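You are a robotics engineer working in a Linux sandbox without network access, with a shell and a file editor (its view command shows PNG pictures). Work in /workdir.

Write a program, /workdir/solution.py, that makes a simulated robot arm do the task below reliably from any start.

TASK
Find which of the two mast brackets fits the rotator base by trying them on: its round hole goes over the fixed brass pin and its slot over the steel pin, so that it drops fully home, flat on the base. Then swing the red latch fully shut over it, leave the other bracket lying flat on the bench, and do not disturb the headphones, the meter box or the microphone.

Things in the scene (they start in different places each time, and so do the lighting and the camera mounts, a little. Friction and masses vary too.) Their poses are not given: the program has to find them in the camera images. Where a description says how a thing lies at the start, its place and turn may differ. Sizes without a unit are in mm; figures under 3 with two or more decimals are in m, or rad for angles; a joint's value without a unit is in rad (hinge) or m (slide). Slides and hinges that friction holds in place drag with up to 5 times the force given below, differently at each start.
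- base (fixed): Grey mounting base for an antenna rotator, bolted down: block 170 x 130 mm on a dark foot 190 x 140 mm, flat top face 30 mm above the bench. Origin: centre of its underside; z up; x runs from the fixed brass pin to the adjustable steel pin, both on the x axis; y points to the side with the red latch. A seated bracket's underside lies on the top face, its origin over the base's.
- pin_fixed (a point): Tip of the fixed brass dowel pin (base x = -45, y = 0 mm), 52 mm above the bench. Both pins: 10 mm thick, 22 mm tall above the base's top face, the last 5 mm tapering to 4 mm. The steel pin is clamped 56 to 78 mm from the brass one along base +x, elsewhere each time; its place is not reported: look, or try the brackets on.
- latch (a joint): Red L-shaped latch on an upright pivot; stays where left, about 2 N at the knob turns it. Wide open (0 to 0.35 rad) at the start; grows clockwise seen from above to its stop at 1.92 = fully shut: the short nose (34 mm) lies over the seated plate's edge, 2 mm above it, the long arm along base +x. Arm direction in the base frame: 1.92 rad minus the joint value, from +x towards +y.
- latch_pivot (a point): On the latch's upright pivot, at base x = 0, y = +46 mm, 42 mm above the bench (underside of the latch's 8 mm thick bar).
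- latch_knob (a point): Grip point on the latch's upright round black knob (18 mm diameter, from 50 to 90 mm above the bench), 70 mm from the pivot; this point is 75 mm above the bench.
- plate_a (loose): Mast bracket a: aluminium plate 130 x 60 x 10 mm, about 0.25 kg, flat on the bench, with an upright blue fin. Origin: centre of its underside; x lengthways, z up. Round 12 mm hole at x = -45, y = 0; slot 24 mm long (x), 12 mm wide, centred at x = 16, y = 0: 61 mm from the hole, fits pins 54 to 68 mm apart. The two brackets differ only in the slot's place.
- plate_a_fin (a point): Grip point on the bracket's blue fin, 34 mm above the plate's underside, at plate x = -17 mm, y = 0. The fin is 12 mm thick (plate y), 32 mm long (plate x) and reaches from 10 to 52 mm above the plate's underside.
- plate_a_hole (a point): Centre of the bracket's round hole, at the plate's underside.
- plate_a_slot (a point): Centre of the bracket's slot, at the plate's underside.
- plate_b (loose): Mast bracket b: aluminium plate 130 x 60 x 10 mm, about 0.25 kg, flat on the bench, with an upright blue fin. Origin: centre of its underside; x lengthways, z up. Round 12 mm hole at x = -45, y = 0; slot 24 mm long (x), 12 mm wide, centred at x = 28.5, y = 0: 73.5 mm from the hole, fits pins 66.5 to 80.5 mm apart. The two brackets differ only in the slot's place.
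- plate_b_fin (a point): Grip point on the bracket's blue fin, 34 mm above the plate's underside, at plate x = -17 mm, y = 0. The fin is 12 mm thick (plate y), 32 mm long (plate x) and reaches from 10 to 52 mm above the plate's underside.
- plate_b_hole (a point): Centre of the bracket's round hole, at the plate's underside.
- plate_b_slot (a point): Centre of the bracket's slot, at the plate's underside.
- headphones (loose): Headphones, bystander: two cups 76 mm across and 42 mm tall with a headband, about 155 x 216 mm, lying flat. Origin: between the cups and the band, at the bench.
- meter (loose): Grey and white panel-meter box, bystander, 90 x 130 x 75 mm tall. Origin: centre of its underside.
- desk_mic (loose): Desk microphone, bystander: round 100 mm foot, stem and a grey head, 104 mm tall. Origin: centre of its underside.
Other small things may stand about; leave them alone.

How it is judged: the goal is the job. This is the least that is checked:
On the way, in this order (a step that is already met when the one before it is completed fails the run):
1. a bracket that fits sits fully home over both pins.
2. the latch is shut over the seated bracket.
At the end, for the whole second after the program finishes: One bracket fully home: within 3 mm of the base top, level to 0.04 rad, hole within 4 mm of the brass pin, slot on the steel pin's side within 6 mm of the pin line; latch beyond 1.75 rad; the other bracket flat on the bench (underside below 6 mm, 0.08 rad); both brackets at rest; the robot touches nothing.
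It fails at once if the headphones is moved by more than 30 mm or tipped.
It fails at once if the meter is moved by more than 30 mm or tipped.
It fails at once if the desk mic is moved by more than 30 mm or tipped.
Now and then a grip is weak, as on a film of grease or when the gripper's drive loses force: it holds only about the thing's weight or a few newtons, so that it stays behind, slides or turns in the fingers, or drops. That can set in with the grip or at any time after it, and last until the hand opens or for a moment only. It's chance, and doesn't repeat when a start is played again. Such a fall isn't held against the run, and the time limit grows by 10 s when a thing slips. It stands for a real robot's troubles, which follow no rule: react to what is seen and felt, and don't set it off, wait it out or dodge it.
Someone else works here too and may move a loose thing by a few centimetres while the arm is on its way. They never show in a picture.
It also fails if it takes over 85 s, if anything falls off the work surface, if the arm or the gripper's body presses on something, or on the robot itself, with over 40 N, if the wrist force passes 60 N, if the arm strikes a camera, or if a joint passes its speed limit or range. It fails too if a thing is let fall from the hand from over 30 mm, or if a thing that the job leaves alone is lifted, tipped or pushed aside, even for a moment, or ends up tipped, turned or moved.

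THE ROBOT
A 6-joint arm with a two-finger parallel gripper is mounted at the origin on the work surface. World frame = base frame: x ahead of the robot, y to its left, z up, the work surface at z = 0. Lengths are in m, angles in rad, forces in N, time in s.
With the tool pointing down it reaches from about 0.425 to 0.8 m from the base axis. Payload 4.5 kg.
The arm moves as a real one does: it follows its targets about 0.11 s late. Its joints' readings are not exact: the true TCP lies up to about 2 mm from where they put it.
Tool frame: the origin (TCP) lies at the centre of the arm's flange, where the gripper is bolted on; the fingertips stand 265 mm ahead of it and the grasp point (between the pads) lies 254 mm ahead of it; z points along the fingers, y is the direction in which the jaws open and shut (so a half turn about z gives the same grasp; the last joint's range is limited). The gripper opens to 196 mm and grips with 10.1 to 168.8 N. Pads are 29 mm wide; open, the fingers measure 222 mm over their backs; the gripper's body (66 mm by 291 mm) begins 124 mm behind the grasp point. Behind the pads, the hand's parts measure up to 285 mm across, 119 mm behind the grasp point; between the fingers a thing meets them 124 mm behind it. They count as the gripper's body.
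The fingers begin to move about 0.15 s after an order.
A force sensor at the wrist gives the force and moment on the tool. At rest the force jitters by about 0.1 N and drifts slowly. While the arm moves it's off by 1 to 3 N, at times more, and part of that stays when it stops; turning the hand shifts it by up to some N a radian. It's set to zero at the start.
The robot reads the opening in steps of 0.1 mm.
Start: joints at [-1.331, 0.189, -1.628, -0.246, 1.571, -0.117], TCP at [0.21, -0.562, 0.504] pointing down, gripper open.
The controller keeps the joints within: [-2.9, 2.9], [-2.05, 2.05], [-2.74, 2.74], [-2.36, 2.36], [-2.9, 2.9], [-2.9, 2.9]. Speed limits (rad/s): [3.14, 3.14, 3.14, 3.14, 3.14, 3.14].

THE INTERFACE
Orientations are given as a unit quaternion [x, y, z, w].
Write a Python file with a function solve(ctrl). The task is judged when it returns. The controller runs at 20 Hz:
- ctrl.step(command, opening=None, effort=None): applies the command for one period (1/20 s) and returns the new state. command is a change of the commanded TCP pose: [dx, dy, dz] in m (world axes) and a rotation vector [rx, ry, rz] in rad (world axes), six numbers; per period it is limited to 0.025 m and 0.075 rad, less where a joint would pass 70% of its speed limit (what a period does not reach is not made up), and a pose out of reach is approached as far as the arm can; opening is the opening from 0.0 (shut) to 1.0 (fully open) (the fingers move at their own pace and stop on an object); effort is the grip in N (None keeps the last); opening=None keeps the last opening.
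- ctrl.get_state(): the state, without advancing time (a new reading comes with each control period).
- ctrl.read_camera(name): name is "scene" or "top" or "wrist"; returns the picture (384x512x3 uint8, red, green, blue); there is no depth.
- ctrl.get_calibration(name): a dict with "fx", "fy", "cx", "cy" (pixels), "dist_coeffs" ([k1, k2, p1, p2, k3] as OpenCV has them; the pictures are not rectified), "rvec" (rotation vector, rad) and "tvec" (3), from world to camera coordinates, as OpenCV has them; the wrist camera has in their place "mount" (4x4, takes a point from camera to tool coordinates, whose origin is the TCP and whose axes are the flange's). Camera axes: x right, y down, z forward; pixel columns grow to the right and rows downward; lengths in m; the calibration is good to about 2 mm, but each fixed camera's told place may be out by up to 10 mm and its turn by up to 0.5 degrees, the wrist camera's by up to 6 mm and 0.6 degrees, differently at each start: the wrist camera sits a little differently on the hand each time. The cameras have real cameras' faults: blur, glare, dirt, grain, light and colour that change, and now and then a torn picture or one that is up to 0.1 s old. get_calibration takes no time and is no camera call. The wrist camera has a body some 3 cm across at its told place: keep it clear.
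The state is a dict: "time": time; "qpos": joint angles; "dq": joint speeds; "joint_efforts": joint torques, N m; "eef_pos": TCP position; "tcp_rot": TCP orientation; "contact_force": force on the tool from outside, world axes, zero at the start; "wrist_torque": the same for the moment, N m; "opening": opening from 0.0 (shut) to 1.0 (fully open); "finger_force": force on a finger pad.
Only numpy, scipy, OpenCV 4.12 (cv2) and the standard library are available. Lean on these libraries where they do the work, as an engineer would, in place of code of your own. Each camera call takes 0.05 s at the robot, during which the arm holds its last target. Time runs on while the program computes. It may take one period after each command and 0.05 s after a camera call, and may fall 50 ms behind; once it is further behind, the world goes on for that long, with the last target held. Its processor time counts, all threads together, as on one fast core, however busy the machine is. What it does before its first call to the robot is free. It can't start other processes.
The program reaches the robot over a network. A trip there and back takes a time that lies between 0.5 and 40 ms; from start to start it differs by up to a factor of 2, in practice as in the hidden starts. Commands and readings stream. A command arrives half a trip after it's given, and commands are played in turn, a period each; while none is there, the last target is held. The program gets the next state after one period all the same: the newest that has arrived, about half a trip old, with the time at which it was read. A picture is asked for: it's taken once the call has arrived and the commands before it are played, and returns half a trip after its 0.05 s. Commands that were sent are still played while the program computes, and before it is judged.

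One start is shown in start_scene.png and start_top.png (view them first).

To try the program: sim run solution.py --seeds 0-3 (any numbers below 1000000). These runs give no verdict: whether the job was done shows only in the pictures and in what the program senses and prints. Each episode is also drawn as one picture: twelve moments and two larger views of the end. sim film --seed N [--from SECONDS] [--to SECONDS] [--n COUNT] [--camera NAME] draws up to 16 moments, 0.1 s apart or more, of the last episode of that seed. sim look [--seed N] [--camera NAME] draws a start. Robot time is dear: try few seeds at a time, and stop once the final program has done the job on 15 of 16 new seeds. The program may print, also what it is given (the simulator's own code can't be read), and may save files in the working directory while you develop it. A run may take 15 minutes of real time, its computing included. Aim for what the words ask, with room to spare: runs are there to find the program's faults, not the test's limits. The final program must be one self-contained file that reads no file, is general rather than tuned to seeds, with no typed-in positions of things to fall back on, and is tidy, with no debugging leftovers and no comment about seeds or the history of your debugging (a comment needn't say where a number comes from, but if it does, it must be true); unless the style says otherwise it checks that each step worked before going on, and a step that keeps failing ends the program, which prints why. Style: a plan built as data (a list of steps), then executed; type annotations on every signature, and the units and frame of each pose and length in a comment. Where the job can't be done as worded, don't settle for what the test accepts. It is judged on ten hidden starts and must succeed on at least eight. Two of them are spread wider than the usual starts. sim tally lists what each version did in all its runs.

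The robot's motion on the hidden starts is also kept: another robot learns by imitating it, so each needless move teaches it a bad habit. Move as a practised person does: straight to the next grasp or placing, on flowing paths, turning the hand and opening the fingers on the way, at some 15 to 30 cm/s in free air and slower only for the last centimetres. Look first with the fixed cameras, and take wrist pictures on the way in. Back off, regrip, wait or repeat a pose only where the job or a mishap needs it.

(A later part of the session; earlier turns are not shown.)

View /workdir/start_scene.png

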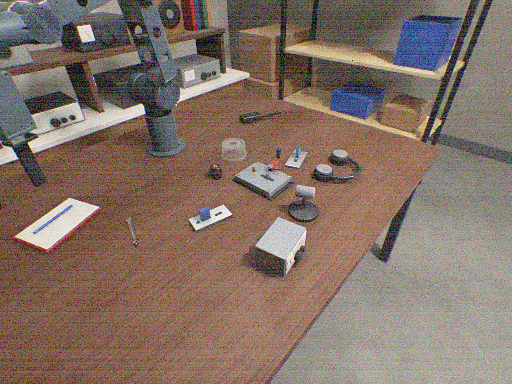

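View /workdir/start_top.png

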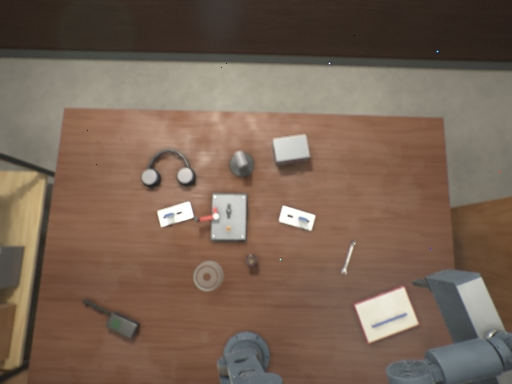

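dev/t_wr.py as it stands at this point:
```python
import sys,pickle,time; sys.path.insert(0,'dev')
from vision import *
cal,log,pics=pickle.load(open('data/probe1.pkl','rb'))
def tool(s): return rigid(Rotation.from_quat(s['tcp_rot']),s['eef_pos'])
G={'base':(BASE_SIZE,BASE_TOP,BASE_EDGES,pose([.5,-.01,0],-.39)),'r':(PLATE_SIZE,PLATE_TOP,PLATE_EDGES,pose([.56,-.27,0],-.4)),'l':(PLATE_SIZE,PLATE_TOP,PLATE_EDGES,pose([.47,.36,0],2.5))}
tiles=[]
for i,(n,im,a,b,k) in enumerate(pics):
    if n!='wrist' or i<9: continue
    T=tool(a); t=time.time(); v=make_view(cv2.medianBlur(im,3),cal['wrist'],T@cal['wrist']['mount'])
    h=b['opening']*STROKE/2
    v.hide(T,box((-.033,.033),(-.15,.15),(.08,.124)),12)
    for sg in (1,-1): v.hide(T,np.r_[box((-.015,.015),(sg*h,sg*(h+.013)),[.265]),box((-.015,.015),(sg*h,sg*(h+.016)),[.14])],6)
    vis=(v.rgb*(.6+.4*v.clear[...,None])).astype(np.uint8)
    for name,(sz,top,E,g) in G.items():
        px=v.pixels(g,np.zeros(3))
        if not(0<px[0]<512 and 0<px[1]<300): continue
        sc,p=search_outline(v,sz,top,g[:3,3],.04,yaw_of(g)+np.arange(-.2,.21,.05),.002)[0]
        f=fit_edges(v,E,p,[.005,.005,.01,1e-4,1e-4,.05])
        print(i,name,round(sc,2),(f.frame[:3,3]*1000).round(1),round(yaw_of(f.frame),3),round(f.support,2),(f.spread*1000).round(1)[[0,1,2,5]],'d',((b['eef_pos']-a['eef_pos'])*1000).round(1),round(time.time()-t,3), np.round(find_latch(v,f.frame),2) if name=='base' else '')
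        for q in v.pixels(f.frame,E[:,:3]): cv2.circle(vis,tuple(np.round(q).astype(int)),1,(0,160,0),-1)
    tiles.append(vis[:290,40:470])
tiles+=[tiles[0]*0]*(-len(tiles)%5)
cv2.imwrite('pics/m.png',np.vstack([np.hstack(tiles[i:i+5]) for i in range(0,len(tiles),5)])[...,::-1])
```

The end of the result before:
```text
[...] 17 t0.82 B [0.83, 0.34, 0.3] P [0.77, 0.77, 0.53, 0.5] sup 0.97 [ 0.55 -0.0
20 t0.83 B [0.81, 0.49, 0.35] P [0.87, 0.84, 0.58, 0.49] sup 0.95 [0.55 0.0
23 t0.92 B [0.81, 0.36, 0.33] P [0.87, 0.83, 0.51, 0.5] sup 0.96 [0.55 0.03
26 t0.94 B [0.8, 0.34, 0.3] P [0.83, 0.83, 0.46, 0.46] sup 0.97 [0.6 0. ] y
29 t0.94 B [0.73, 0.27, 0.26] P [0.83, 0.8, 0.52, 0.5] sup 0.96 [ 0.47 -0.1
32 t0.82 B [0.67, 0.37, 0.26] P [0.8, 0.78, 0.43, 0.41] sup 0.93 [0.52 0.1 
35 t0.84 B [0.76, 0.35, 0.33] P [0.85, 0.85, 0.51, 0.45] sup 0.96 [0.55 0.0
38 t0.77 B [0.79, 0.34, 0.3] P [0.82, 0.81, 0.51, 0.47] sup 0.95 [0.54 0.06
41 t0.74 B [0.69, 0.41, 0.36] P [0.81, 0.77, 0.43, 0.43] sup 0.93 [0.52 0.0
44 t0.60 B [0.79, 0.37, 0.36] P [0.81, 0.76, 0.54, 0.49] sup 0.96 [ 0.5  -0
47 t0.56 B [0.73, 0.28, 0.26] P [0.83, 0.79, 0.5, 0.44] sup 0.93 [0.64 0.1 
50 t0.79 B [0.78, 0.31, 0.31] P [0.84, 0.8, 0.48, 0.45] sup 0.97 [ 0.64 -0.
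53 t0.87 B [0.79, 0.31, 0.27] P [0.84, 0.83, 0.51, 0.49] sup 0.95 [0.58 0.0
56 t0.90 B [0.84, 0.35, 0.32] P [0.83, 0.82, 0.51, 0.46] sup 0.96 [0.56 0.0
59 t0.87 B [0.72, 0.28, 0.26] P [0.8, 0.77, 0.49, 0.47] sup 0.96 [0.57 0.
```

```bash
cd /workdir; cat > dev/robot.py <<'E'


# ---------------------------------------------------------------- the arm
PERIOD = 0.05  # s
TRAVEL_SPEED = 0.28  # m/s
TURN_SPEED = 1.4  # rad/s
LIFT_SPEED = 0.22  # m/s
RAMP = 0.35  # s from rest to full speed
TWIST_LIMIT = 2.86  # rad, of the last joint
FORCE_LIMIT = 35.0  # N


class Mishap(Exception):
    """A step did not work; `resume` names the step of the plan that puts it right."""

    def __init__(self, reason: str, resume: str) -> None:
        super().__init__(reason)
        self.resume = resume


def approach_rate(time_to_go: float) -> float:
    """Share of full speed at which to move with `time_to_go` (s, at full speed) left."""
    return min(1.0, np.sqrt(1.6 * time_to_go / RAMP), time_to_go / 0.09)


class Arm:
    """The arm with its hand pointing down. A hand pose is [x, y, z, yaw]: the grasp point (world, m)
    and the heading of the tool's x axis (world, rad, not wrapped)."""

    def __init__(self, ctrl: Any) -> None:
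        self.ctrl = ctrl
        self.state = ctrl.get_state()
        self.calibration = {name: ctrl.get_calibration(name) for name in ("top", "scene", "wrist")}
        self.target = np.r_[self.state["eef_pos"] - [0, 0, GRASP_DEPTH], yaw_of(self.tool)]
        self.velocity = np.zeros(4)
        self.tare = np.zeros(3)
        x, y = self.target[:2]
        self.side_offset = np.hypot(x, y) * np.sin(np.arctan2(y, x) - self.state["qpos"][0])  # of the wrist, m

    @property
    def tool(self) -> Array:
        """Measured tool pose, world frame, m."""
        return rigid(Rotation.from_quat(self.state["tcp_rot"]), self.state["eef_pos"])

    @property
    def hand(self) -> Array:
        """Measured pose of the grasp point with z up and x along the tool's x, world frame, m."""
        return self.tool @ rigid(Rotation.from_euler("x", np.pi), [0, 0, GRASP_DEPTH])

    @property
    def gap(self) -> float:
        """Distance between the pads, m."""
        return self.state["opening"] * STROKE

    @property
    def force(self) -> Array:
        """Force on the tool since the last tare, world axes, N."""
        return self.state["contact_force"] - self.tare

    def zero_force(self) -> None:
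        self.tare = np.array(self.state["contact_force"])

    def reachable(self, frame: Array, near: float | None = None) -> Array:
        """The hand pose at `frame` (world, m), its yaw limited to the last joint's range;
        on the same side of that range as the yaw `near` (rad), if one is given."""
        x, y, z = frame[:3, 3]
        shoulder = np.arctan2(y, x) - np.arcsin(self.side_offset / np.hypot(x, y))
        twist = wrap(yaw_of(frame) - shoulder)
        if near is not None and abs(near + wrap(yaw_of(frame) - near) - shoulder) < TWIST_LIMIT + 0.4:
            twist = near + wrap(yaw_of(frame) - near) - shoulder
        return np.array([x, y, z, shoulder + np.clip(twist, -TWIST_LIMIT, TWIST_LIMIT)])

    def drive(self, velocity: Array, gap: float | None = None, effort: float | None = None) -> None:
        """One period at a hand velocity (world, m/s and rad/s); pad distance in m, grip in N."""
        self.velocity = np.array(velocity, float)
        change = self.velocity * PERIOD
        self.target = self.target + change
        self.state = self.ctrl.step(np.r_[change[:3], 0, 0, change[3]],
                                    opening=None if gap is None else gap / STROKE, effort=effort)

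    def miss(self, goal: Array) -> float:
        """How far the target is from being straight above the hand pose `goal`, m."""
        error = goal - self.target
        return float(np.hypot(*error[:2]) + 0.06 * abs(error[3]))

    def steer(self, goal: Array, cruise: float, gap: float | None = None, sink: float = LIFT_SPEED) -> bool:
        """One period on the way to the hand pose `goal`: up to the height `cruise` (m), round the arm's
        own axis, and down a funnel at no more than `sink` (m/s). True once the target is there."""
        x, y, z, _ = self.target
        radius, miss = np.hypot(x, y), self.miss(goal)
        outward = np.hypot(*goal[:2]) - radius
        around = radius * wrap(np.arctan2(goal[1], goal[0]) - np.arctan2(y, x))
        error = np.array([(outward * x - around * y) / radius, (outward * y + around * x) / radius,
                          0, goal[3] - self.target[3]])
        time_to_go = max(np.hypot(outward, around) / TRAVEL_SPEED, abs(error[3]) / TURN_SPEED, 1e-9)
        wanted = error / time_to_go * approach_rate(time_to_go)
        floor = np.interp(miss, [0.002, 0.045, 0.5], [goal[2], max(cruise, goal[2]), cruise + 0.1])
        if miss > 0.045:
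            wanted *= np.clip((z - cruise + 0.035) / 0.02, 0, 1)
            height = max(cruise, min(z, floor))
        else:
            height = max(goal[2], min(z, floor))
        rate = LIFT_SPEED * approach_rate(abs(height - z) / LIFT_SPEED)
        wanted[2] = max(np.sign(height - z) * rate, -sink)
        change = wanted - self.velocity
        level = max(np.hypot(*change[:2]) / TRAVEL_SPEED, abs(change[3]) / TURN_SPEED) * RAMP / PERIOD
        upright = abs(change[2]) / LIFT_SPEED * RAMP / PERIOD
        self.drive(self.velocity + change / np.maximum([level, level, upright, level], 1), gap)
        return miss < 0.001 and abs(self.target[2] - goal[2]) < 0.001

    def set_fingers(self, gap: float, effort: float | None = None) -> None:
        """Move the fingers towards a pad distance (m) until they are there or have stopped on something."""
        gaps = []
        for _ in range(30):
            self.drive(np.zeros(4), gap, effort)
            gaps.append(self.gap)
            if abs(self.gap - gap) < 0.003 or (len(gaps) > 5 and abs(gaps[-1] - gaps[-3]) < 0.0003):
                return

    def look(self, name: str) -> View:
        calibration, tool, half = self.calibration[name], self.tool, self.gap / 2
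        picture = self.ctrl.read_camera(name)
        self.state = self.ctrl.get_state()
        if name != "wrist":
            to_camera = rigid(Rotation.from_rotvec(calibration["rvec"]), calibration["tvec"])
            return make_view(picture, calibration, np.linalg.inv(to_camera))
        view = make_view(cv2.medianBlur(picture, 3), calibration, tool @ calibration["mount"])
        view.hide(tool, box((-0.033, 0.033), (-0.15, 0.15), (0.08, 0.124)), 12)
        for side in (-1, 1):
            view.hide(tool, box((-0.015, 0.015), (side * half, side * (half + 0.014)), (0.14, 0.265)), 6)
        return view
E
cat > dev/job0.py <<'E'


def solve(ctrl):
    arm=Arm(ctrl)
    v=arm.look('top')
    C=np.array([.55,0,0]);Y=np.arange(0,np.pi,np.pi/30)
    FL=[.01,.01,.01,1e-4,1e-4,.1]
    B=search_outline(v,BASE_SIZE,BASE_TOP,C,.3,Y,.005)
    P=search_outline(v,PLATE_SIZE,PLATE_TOP,C,.52,Y,.005,2)
    fb=fit_edges(v,BASE_EDGES,B[0][1],FL,(2,2))
    l=[find_latch(v,fb.frame@T) for T in (np.eye(4),HALF_TURN)]
    k=int(l[1][1]>l[0][1]); base=fb.frame@(HALF_TURN if k else np.eye(4)); latch=l[k][0]
    gap=PIN_GAPS[gap_misfits(v,base).argmin()]
    pl={}
    for sc,p in P:
        f=fit_edges(v,PLATE_EDGES,p,FL,(2,2))
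        m=plate_misfits(v,f.frame); i,j=np.unravel_index(m.argmin(),m.shape)
        pl['ab'[j]]=f.frame@(HALF_TURN if i else np.eye(4))
    kind='a' if gap<.0672 else 'b'
    flat=lambda T:pose([T[0,3],T[1,3],0],yaw_of(T))
    show=lambda n,f:print(round(arm.state['time'],2),n,(f.frame[:3,3]*1e3).round(1),round(yaw_of(f.frame),3),round(f.support,2),(f.spread*1e3).round(1))
    plate=flat(pl[kind]); base=flat(base); print(gap,kind,plate[:3,3],yaw_of(plate),base[:3,3],yaw_of(base),latch)
    goal=arm.reachable(plate@pose(FIN)); n=9
    while not arm.steer(goal,.15,.04):
        n+=1
        if arm.miss(goal)<.06 and n>=4 and arm.target[2]>.07:
            n=0; v=arm.look('wrist')
            sc,p=search_outline(v,PLATE_SIZE,PLATE_TOP,plate[:3,3],.05,yaw_of(plate)+np.arange(-.3,.31,.1),.0025)[0]
            f=fit_edges(v,PLATE_EDGES,p,[.005,.005,.01,1e-4,1e-4,.05]); show(f'plate {sc:.2f}',f)
            plate=flat(f.frame); goal=arm.reachable(plate@pose(FIN),goal[3])
    arm.set_fingers(0,60); print('gap',arm.gap)
    def inhand(v,H):
        f=fit_edges(v,PLATE_EDGES,H@pose(-FIN),[.005,.004,.004,1e-4,.03,.02],(8,4,2))
        f.frame=np.linalg.inv(H)@f.frame; show('held',f); return f
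    H=arm.hand; held=inhand(arm.look('wrist'),H).frame
    def gl():
        h=pose([held[0,3],held[1,3],-FIN[2]],yaw_of(held))
        return arm.reachable(base@pose([0,0,PIN_TIP+.005])@np.linalg.inv(h))
    goal=gl(); n=0
    while not arm.steer(goal,.152):
        n+=1
        if (arm.miss(goal)<.04 and n>=4) or n>=12:
            n=0; H=arm.hand; v=arm.look('wrist'); inhand(v,H)
            if arm.miss(goal)>.04: continue
            v.hide(H@held,box((-.065,.065),(-.03,.03),(0,.01)),4)
            sc,p=search_outline(v,BASE_SIZE,BASE_TOP,base[:3,3],.025,yaw_of(base)+np.arange(-.04,.05,.04),.002)[0]
            f=fit_edges(v,BASE_EDGES,p,[.005,.005,.01,1e-4,1e-4,.05]); show(f'base {sc:.2f}',f)
            base=flat(f.frame); goal=gl()
    for i in range(4): arm.drive(np.zeros(4))
    arm.zero_force()
    for i in range(120):
        F=arm.force; z=arm.hand[2,3]-FIN[2]
        print(round(z*1e3,1),round((arm.target[2]-FIN[2])*1e3,1),F.round(1),arm.state['wrist_torque'].round(2),((arm.hand[:2,3]-arm.target[:2])*1e3).round(1))
        if F[2]>25 or np.linalg.norm(F)>35: break
        arm.drive([0,0,-.02 if z>.034 and F[2]<4 else -.006,0])
    for i in range(5):
        arm.drive(np.zeros(4)); print(round((arm.hand[2,3]-FIN[2])*1e3,1),arm.force.round(1))
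    H=arm.hand; inhand(arm.look('wrist'),H)
    base=flat(arm.hand@pose([held[0,3],0,0]))
    arm.set_fingers(.04)
    knob=lambda a:latch_frame(base,a)@pose([KNOB_RADIUS,0,KNOB_Z])
    goal=arm.reachable(knob(latch));n=0
    while not arm.steer(goal,.128,.044):
        n+=1
        if n%8==0: v=arm.look('wrist'); print('latch',find_latch(v,base))
    arm.set_fingers(0,20); arm.zero_force(); a=latch
    while a<2.1:
        d=.05 if a<1.7 else .012
        p0,p1=arm.reachable(knob(a)),arm.reachable(knob(a+d)); a+=d
        arm.drive((p1-p0)/PERIOD); F=arm.hand[:3,:3].T@arm.force
        print(round(a,2),F.round(1),round(arm.gap,4),round(arm.state['finger_force'],1))
        if np.linalg.norm(F)>28: break
    arm.set_fingers(.04); goal=arm.target+[0,0,.07,0]
    while not arm.steer(goal,.13): pass
    print('latch',find_latch(arm.look('wrist'),base))
E
cat > dev/rec.py <<'E'


_solve = solve
class _Rec:
    def __init__(s,c): s.c=c; s.log=[]; s.pics=[]
    def get_state(s): return s.c.get_state()
    def get_calibration(s,n): return s.c.get_calibration(n)
    def read_camera(s,n):
        a=s.c.get_state(); im=s.c.read_camera(n); s.pics.append((n,im,a,s.c.get_state(),len(s.log))); return im
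    def step(s,cmd,opening=None,effort=None):
        o,e=_inject(s,opening,effort) if '_inject' in globals() else (opening,effort)
        st=s.c.step(cmd,opening=o,effort=e); s.log.append((np.array(cmd),opening,effort,st)); return st
def solve(ctrl):
    import pickle,time,os
    r=_Rec(ctrl)
    try: _solve(r)
    finally:
        cal={n:ctrl.get_calibration(n) for n in ('top','scene','wrist')}
        f='data/run_%d.pkl'%(abs(cal['top']['tvec'][0]+cal['top']['rvec'][0])*1e7%1e5); print('log',f)
        pickle.dump((cal,r.log,r.pics),open(f,'wb'))
E
cat dev/vision.py dev/robot.py dev/job0.py dev/rec.py > dev/try0.py; sim run dev/try0.py --seeds 3
```

```text
seed 3: ran (19.1 s, 0.21 s of it while the program computed)
  peaks (forces smoothed over 0.04 s; joint_speed as a share of its limit): {'wrist_N': 43.24, 'joint_speed': 0.49}; upsets: ['plate_a was moved 25 mm at 3.5 s']
  printed:
    0.060000000000000005 a [0.37445942 0.3117497  0.        ] -1.400720101905628 [0.56706166 0.0010945  0.        ] 0.0679290702715805 0.16000000000000006
    4.12 plate 0.55 [365.5 338.3   1.8] -1.507 0.42 [ 2.   2.7  8.6  0.1  0.1 38.6]
    4.37 plate 0.64 [360.9 340.    6. ] -1.401 1.0 [1.3 0.6 6.8 0.1 0.1 6. ]
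    4.62 plate 0.76 [360.5 340.9   7.5] -1.405 1.0 [0.6 0.2 6.5 0.1 0.1 5.7]
    4.87 plate 0.88 [360.3 340.8   6. ] -1.402 1.0 [0.3 0.2 5.7 0.1 0.1 4.8]
    gap 0.011777954198473283
    5.72 held [ 18.    0.3 -32.6] 0.0 1.0 [ 0.4  0.2  3.   0.1 25.1  4.5]
    6.38 held [ 17.8   0.5 -32.5] -0.001 1.0 [ 0.4  0.2  3.   0.1 25.   4.6]
    7.03 held [ 18.8   0.4 -32.5] 0.004 1.0 [ 0.4  0.2  3.   0.1 25.7  4.8]
    7.67 held [ 18.2   0.1 -33.1] 0.003 1.0 [ 0.4  0.2  3.   0.1 25.8  5.2]
    8.03 held [ 17.8   0.2 -33.4] -0.003 1.0 [ 0.4  0.2  3.   0.1 25.7  5. ]
    8.03 base 0.64 [566.6   8.3   3.2] 0.072 0.93 [0.4 0.3 3.  0.1 0.1 2.6]
    8.28 held [ 17.8   0.3 -33.4] -0.001 1.0 [ 0.4  0.2  3.   0.1 25.3  4.9]
    8.28 base 0.63 [566.    9.4   0.7] 0.065 0.94 [0.4 0.1 3.6 0.1 0.1 2.4]
    8.53 held [ 17.8   0.3 -33.3] -0.001 1.0 [ 0.4  0.2  3.   0.1 25.4  4.9]
    8.53 base 0.63 [ 5.661e+02  9.200e+00 -4.000e-01] 0.066 0.96 [0.3 0.1 3.2 0.1 0.1 2.1]
    57.4 56.4 [0. 0. 0.] [ 0.01  0.04 -0.  ] [-0.2 -0.6]
    57.4 55.4 [ 0.3 -0.1  0.3] [ 0.02  0.04 -0.01] [ 0.  -0.5]
    57.2 54.4 [0.1 0.4 0.3] [ 0.01  0.05 -0.  ] [ 0.2 -0.4]
    56.5 53.4 [0.  0.6 0.2] [0.01 0.05 0.  ] [ 0.2 -0.3]
    55.5 52.4 [-0.1 -0.1 -0.3] [0.01 0.07 0.  ] [ 0.2 -0.2]
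    54.4 51.4 [-0.2 -0.1 -0. ] [ 0.01  0.06 -0.01] [ 0.1 -0.1]
    53.3 50.4 [-0.3  0.  -0.1] [ 0.01  0.07 -0.  ] [ 0.  -0.1]
    52.2 49.4 [-0.4 -0.1  0.1] [ 0.01  0.06 -0.  ] [-0.  -0.1]
    51.2 48.4 [-0.6 -0.3  0.1] [ 0.01  0.06 -0.  ] [-0.  -0.1]
    50.2 47.4 [-0.6 -0.1 -0.2] [ 0.01  0.06 -0.  ] [-0. -0.]
    49.2 46.4 [-0.6  0.1  0.1] [0.   0.05 0.  ] [-0. -0.]
    48.2 45.4 [-0.4 -0.4  0.4] [0.   0.07 0.  ] [-0. -0.]
    47.2 44.4 [-0.3 -0.1  0.6] [ 0.01  0.06 -0.  ] [-0. -0.]
    46.2 43.4 [-0.2 -0.1  0.3] [ 0.01  0.06 -0.  ] [-0. -0.]
    45.2 42.4 [-0.4  0.1  0.2] [ 0.01  0.05 -0.  ] [ 0. -0.]
    44.2 41.4 [-0.2 -0.1  0.2] [ 0.01  0.05 -0.01] [-0. -0.]
    43.2 40.4 [-0.1 -0.3  0.3] [0.01 0.05 0.  ] [-0. -0.]
    42.2 39.4 [-0.3  0.1  0.2] [ 0.01  0.06 -0.  ] [ 0. -0.]
    41.2 38.4 [-0.3 -0.2  0.1] [0.01 0.06 0.  ] [ 0. -0.]
    40.2 37.4 [-0.  -0.3  0.4] [ 0.01  0.05 -0.  ] [ 0. -0.]
    39.2 36.4 [-0.5 -0.4  0.6] [0.01 0.06 0.  ] [ 0. -0.]
    38.2 35.4 [-0.2 -0.4 -0.1] [ 0.    0.06 -0.  ] [ 0. -0.]
    37.2 34.4 [-0.3  0.5 -0.1] [ 0.01  0.06 -0.01] [ 0. -0.]
    36.2 33.4 [-0.2  0.3 -0.3] [ 0.01  0.06 -0.  ] [ 0. -0.]
    35.2 32.4 [-0.5  0.   0.4] [ 0.    0.06 -0.  ] [ 0. -0.]
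    34.2 31.4 [-0.2 -0.   0.1] [0.01 0.05 0.  ] [ 0. -0.]
    33.2 30.4 [-0.2 -0.7  0. ] [ 0.01  0.06 -0.  ] [ 0. -0.]
    32.2 30.1 [-1.1 -0.8  1.3] [-0.06  0.13 -0.01] [-0. -0.]
    32.1 29.8 [-1.5 -0.4  7.7] [0.16 0.55 0.04] [0.7 0. ]
    32.1 29.5 [-5.5 -0.4 14.2] [0.22 1.74 0.06] [ 1.1 -0. ]
    32.1 29.2 [-13.5  -1.3  23.8] [-0.05  3.91  0.08] [ 1.2 -0.1]
    32.1 28.9 [-19.   -1.   30.9] [0.1  5.48 0.09] [ 1.3 -0.1]
    32.0 [-23.5  -0.3  37.2]
    32.0 [-24.4  -0.2  38.2]
    32.0 [-25.    0.   38.4]
    32.0 [-24.8  -0.1  38.4]
    32.0 [-24.8  -0.2  38.4]
    10.78 held [ 17.6   0.4 -33.3] -0.0 1.0 [ 0.4  0.2  3.   0.1 25.2  4.6]
    latch (0.12000000000000002, 107.35838476596054)
    latch (0.04000000000000001, 75.83407821478666)
    latch (0.12000000000000002, 109.17777353400984)
    latch (0.10000000000000003, 102.50928202072778)
    0.21 [0.2 2.4 3.5] 0.0177 20.0
    0.26 [-0.9  2.9  2.1] 0.0177 20.0
    0.31 [-0.1  1.9  2.3] 0.0177 20.0
    0.36 [-0.4  1.8  2.7] 0.0177 20.0
    0.41 [0.5 2.1 2.8] 0.0177 20.0
    0.46 [-1.4  2.1  2.3] 0.0177 20.0
    0.51 [-2.6  2.5  2.9] 0.0177 20.0
    0.56 [-3.6  0.6  2.2] 0.0177 20.0
    0.61 [-4.   1.2  1.6] 0.0177 20.0
    0.66 [-3.2  0.1  2.6] 0.0177 20.0
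    0.71 [-4.2  0.   2.2] 0.0177 20.0
    0.76 [-4.5  0.5  3.5] 0.0177 20.0
    0.81 [-4.2  0.6  2.7] 0.0177 20.0
    0.86 [-4.1  0.1  3. ] 0.0177 20.0
    0.91 [-5.1  0.4  3.4] 0.0177 20.0
    0.96 [-5.7 -0.1  3.8] 0.0177 20.0
    1.01 [-6.   0.1  3.8] 0.0177 20.0
    1.06 [-6.   0.3  3.7] 0.0177 20.0
    1.11 [-5.5  1.3  4.8] 0.0177 20.0
    1.16 [-6.4 -0.1  4.7] 0.0177 20.0
    1.21 [-7.7 -0.3  4.9] 0.0177 20.0
    1.26 [-7.3 -0.3  5.5] 0.0177 20.0
    1.31 [-7.5  0.1  5.6] 0.0177 20.0
    1.36 [-7.5 -0.5  5.3] 0.0177 20.0
    1.41 [-8.6 -0.7  5.9] 0.0177 20.0
    1.46 [-8.4 -0.9  6.4] 0.0177 20.0
    1.51 [-7.4 -0.4  7.5] 0.0177 20.0
    1.56 [-7.8 -1.1  7.4] 0.0177 20.0
    1.61 [-9.5 -0.8  7.2] 0.0177 20.0
    1.66 [-9.6 -1.5  7.3] 0.0177 20.0
    1.71 [-8.3 -0.9  7. ] 0.0177 20.0
    1.72 [-7.2 -1.4  6.7] 0.0177 20.0
    1.73 [-9.4 -2.4  7.6] 0.0177 20.0
    1.75 [-9.  -1.4  8.1] 0.0177 20.0
    1.76 [-8.9 -1.6  8. ] 0.0177 20.0
    1.77 [-9.6 -1.4  7.8] 0.0177 20.0
    1.78 [-8.1 -1.1  8.1] 0.0177 20.0
    1.79 [-8.3 -1.4  7.7] 0.0177 20.0
    1.81 [-8.2 -1.5  7.6] 0.0177 20.0
    1.82 [-8.3 -1.5  7.6] 0.0177 20.0
    1.83 [-8.8 -1.6  7.5] 0.0177 20.0
    1.84 [-8.7 -1.9  7.5] 0.0177 20.0
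    1.85 [-8.5 -1.8  7.7] 0.0177 20.0
    1.87 [-8.  -1.7  6.9] 0.0177 20.0
    1.88 [-8.9 -1.6  7. ] 0.0177 20.0
    1.89 [-8.8 -1.3  6.5] 0.0177 20.0
    1.9 [-8.7 -1.5  7.3] 0.0177 20.0
    1.91 [-7.9 -1.8  7.2] 0.0177 20.0
    1.93 [-7.6 -1.6  7.7] 0.0177 20.0
    1.94 [-8.5 -1.6  7.8] 0.0177 20.0
    1.95 [-8.2 -1.7  6.9] 0.0177 20.0
    1.96 [-7.3  2.4  6.6] 0.0177 20.0
    1.97 [-6.2  5.   5.9] 0.0177 20.0
    1.99 [-8.5  6.8  5.1] 0.0177 20.0
    2.0 [-8.7  8.9  6. ] 0.0177 20.0
    2.01 [-10.2  11.3   6. ] 0.0177 20.0
    2.02 [-12.7  13.1   9.3] 0.0177 20.0
    2.03 [-13.2  14.5  11.4] 0.0177 20.0
    2.05 [-14.   16.4  11.9] 0.0177 20.0
    2.06 [-16.4  18.8  14.8] 0.0177 19.9
    latch (1.92, 66.98467988217318)
    log data/run_3250.pkl
seed 3 drawn, picture: /workdir/pics/film_3_3.png
1 run
```

View /workdir/pics/film_3_3.png

```bash
cd /workdir; cat > dev/show.py <<'E'
import sys,pickle,cv2,numpy as np
cal,log,pics=pickle.load(open(f'data/run_{sys.argv[1]}.pkl','rb'))
w=[]
for i,(n,im,a,b,k) in enumerate(pics):
    if len(sys.argv)>2 and not float(sys.argv[2])<=a['time']<=float(sys.argv[3]): continue
    m=np.ascontiguousarray(im[20:300,56:456,::-1]); cv2.putText(m,f"{i} {n} {a['time']:.2f}",(2,14),0,.5,(0,255,0)); w.append(m)
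w=w[:35];w+=[w[0]*0]*(-len(w)%5)
cv2.imwrite('pics/m.png',np.vstack([np.hstack(w[i:i+5]) for i in range(0,len(w),5)]))
E
python3 dev/show.py 3250
```

View /workdir/pics/m.png

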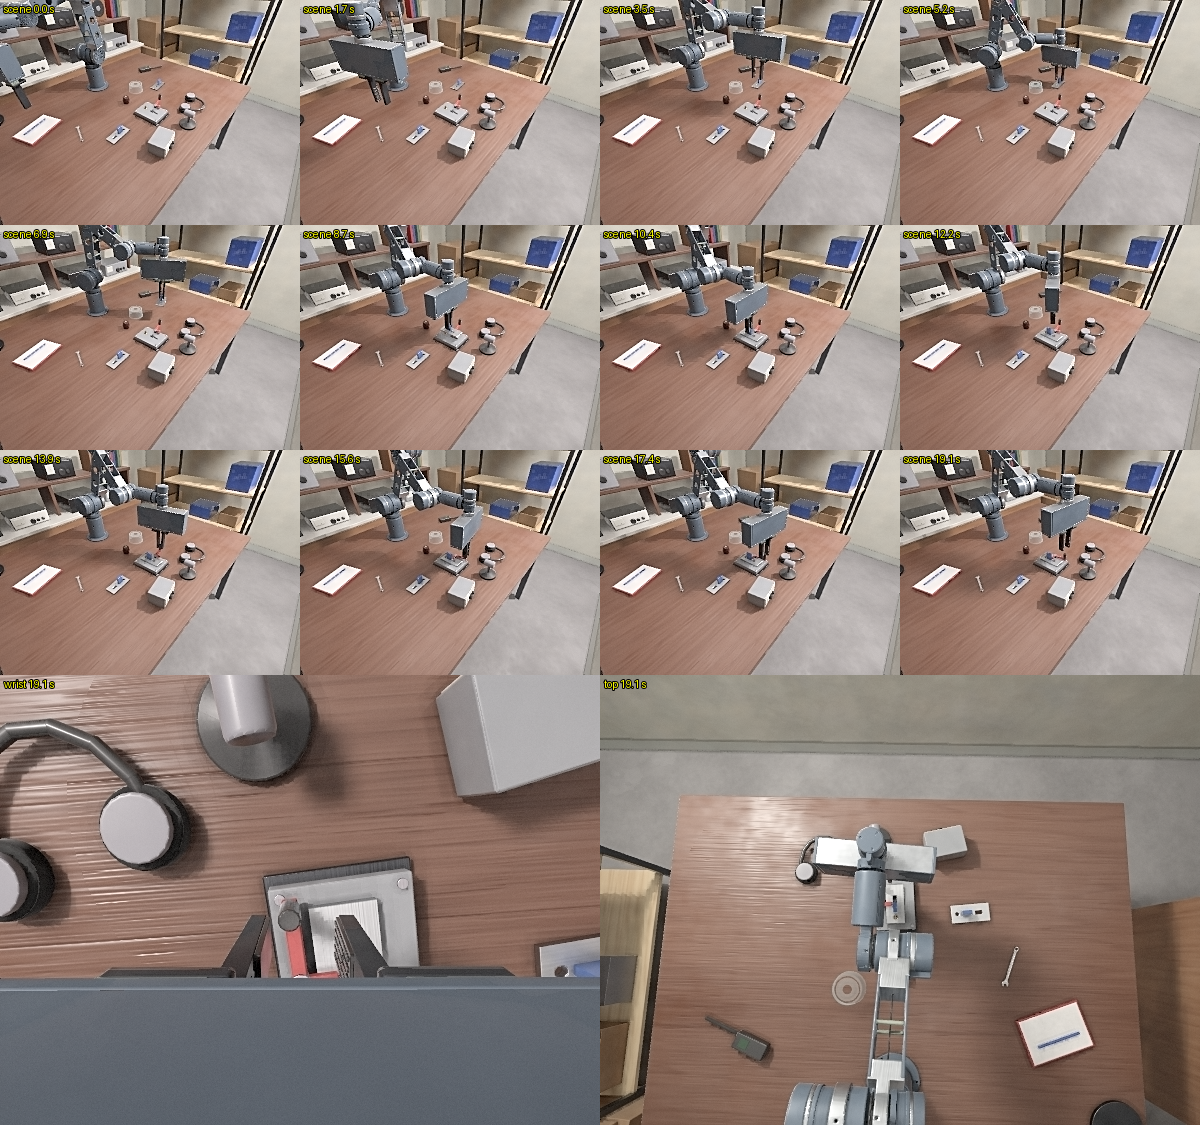

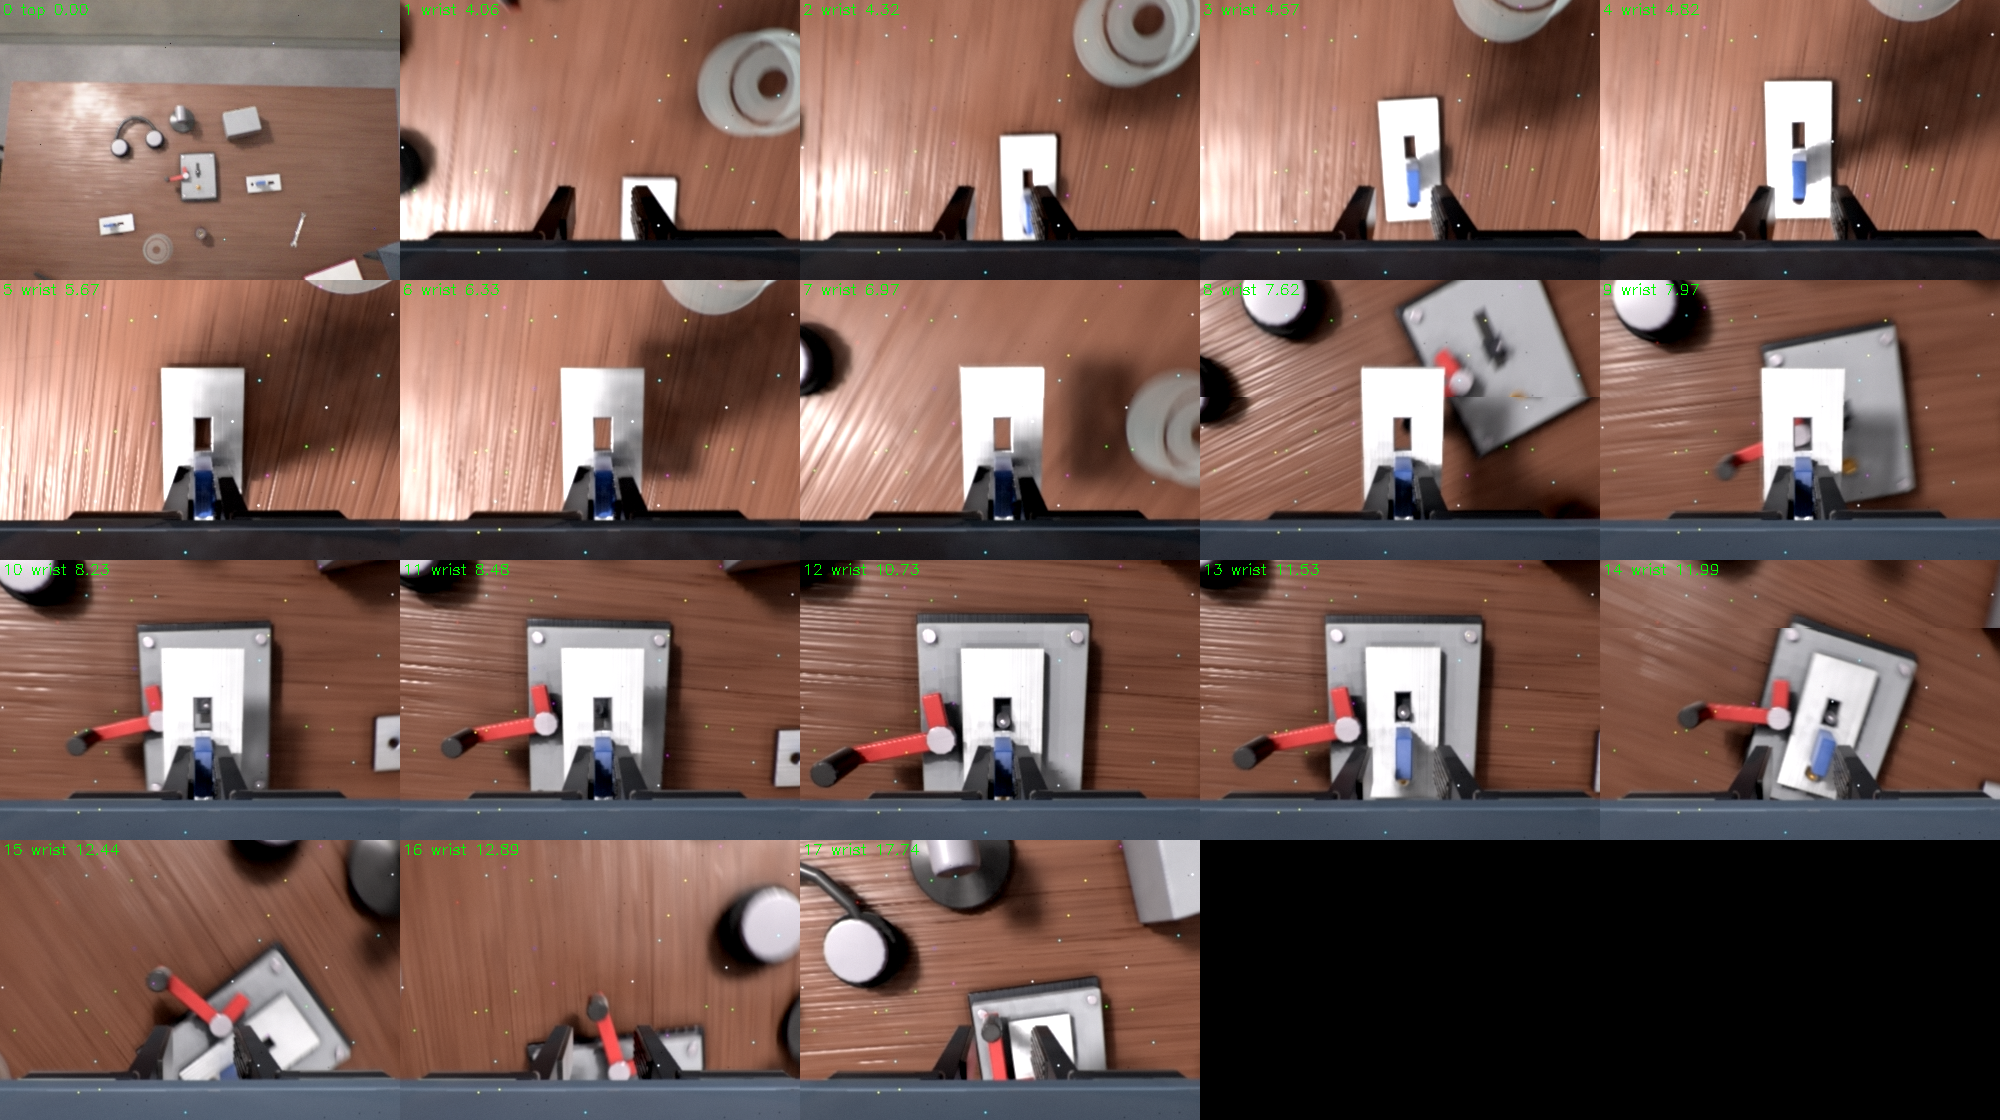

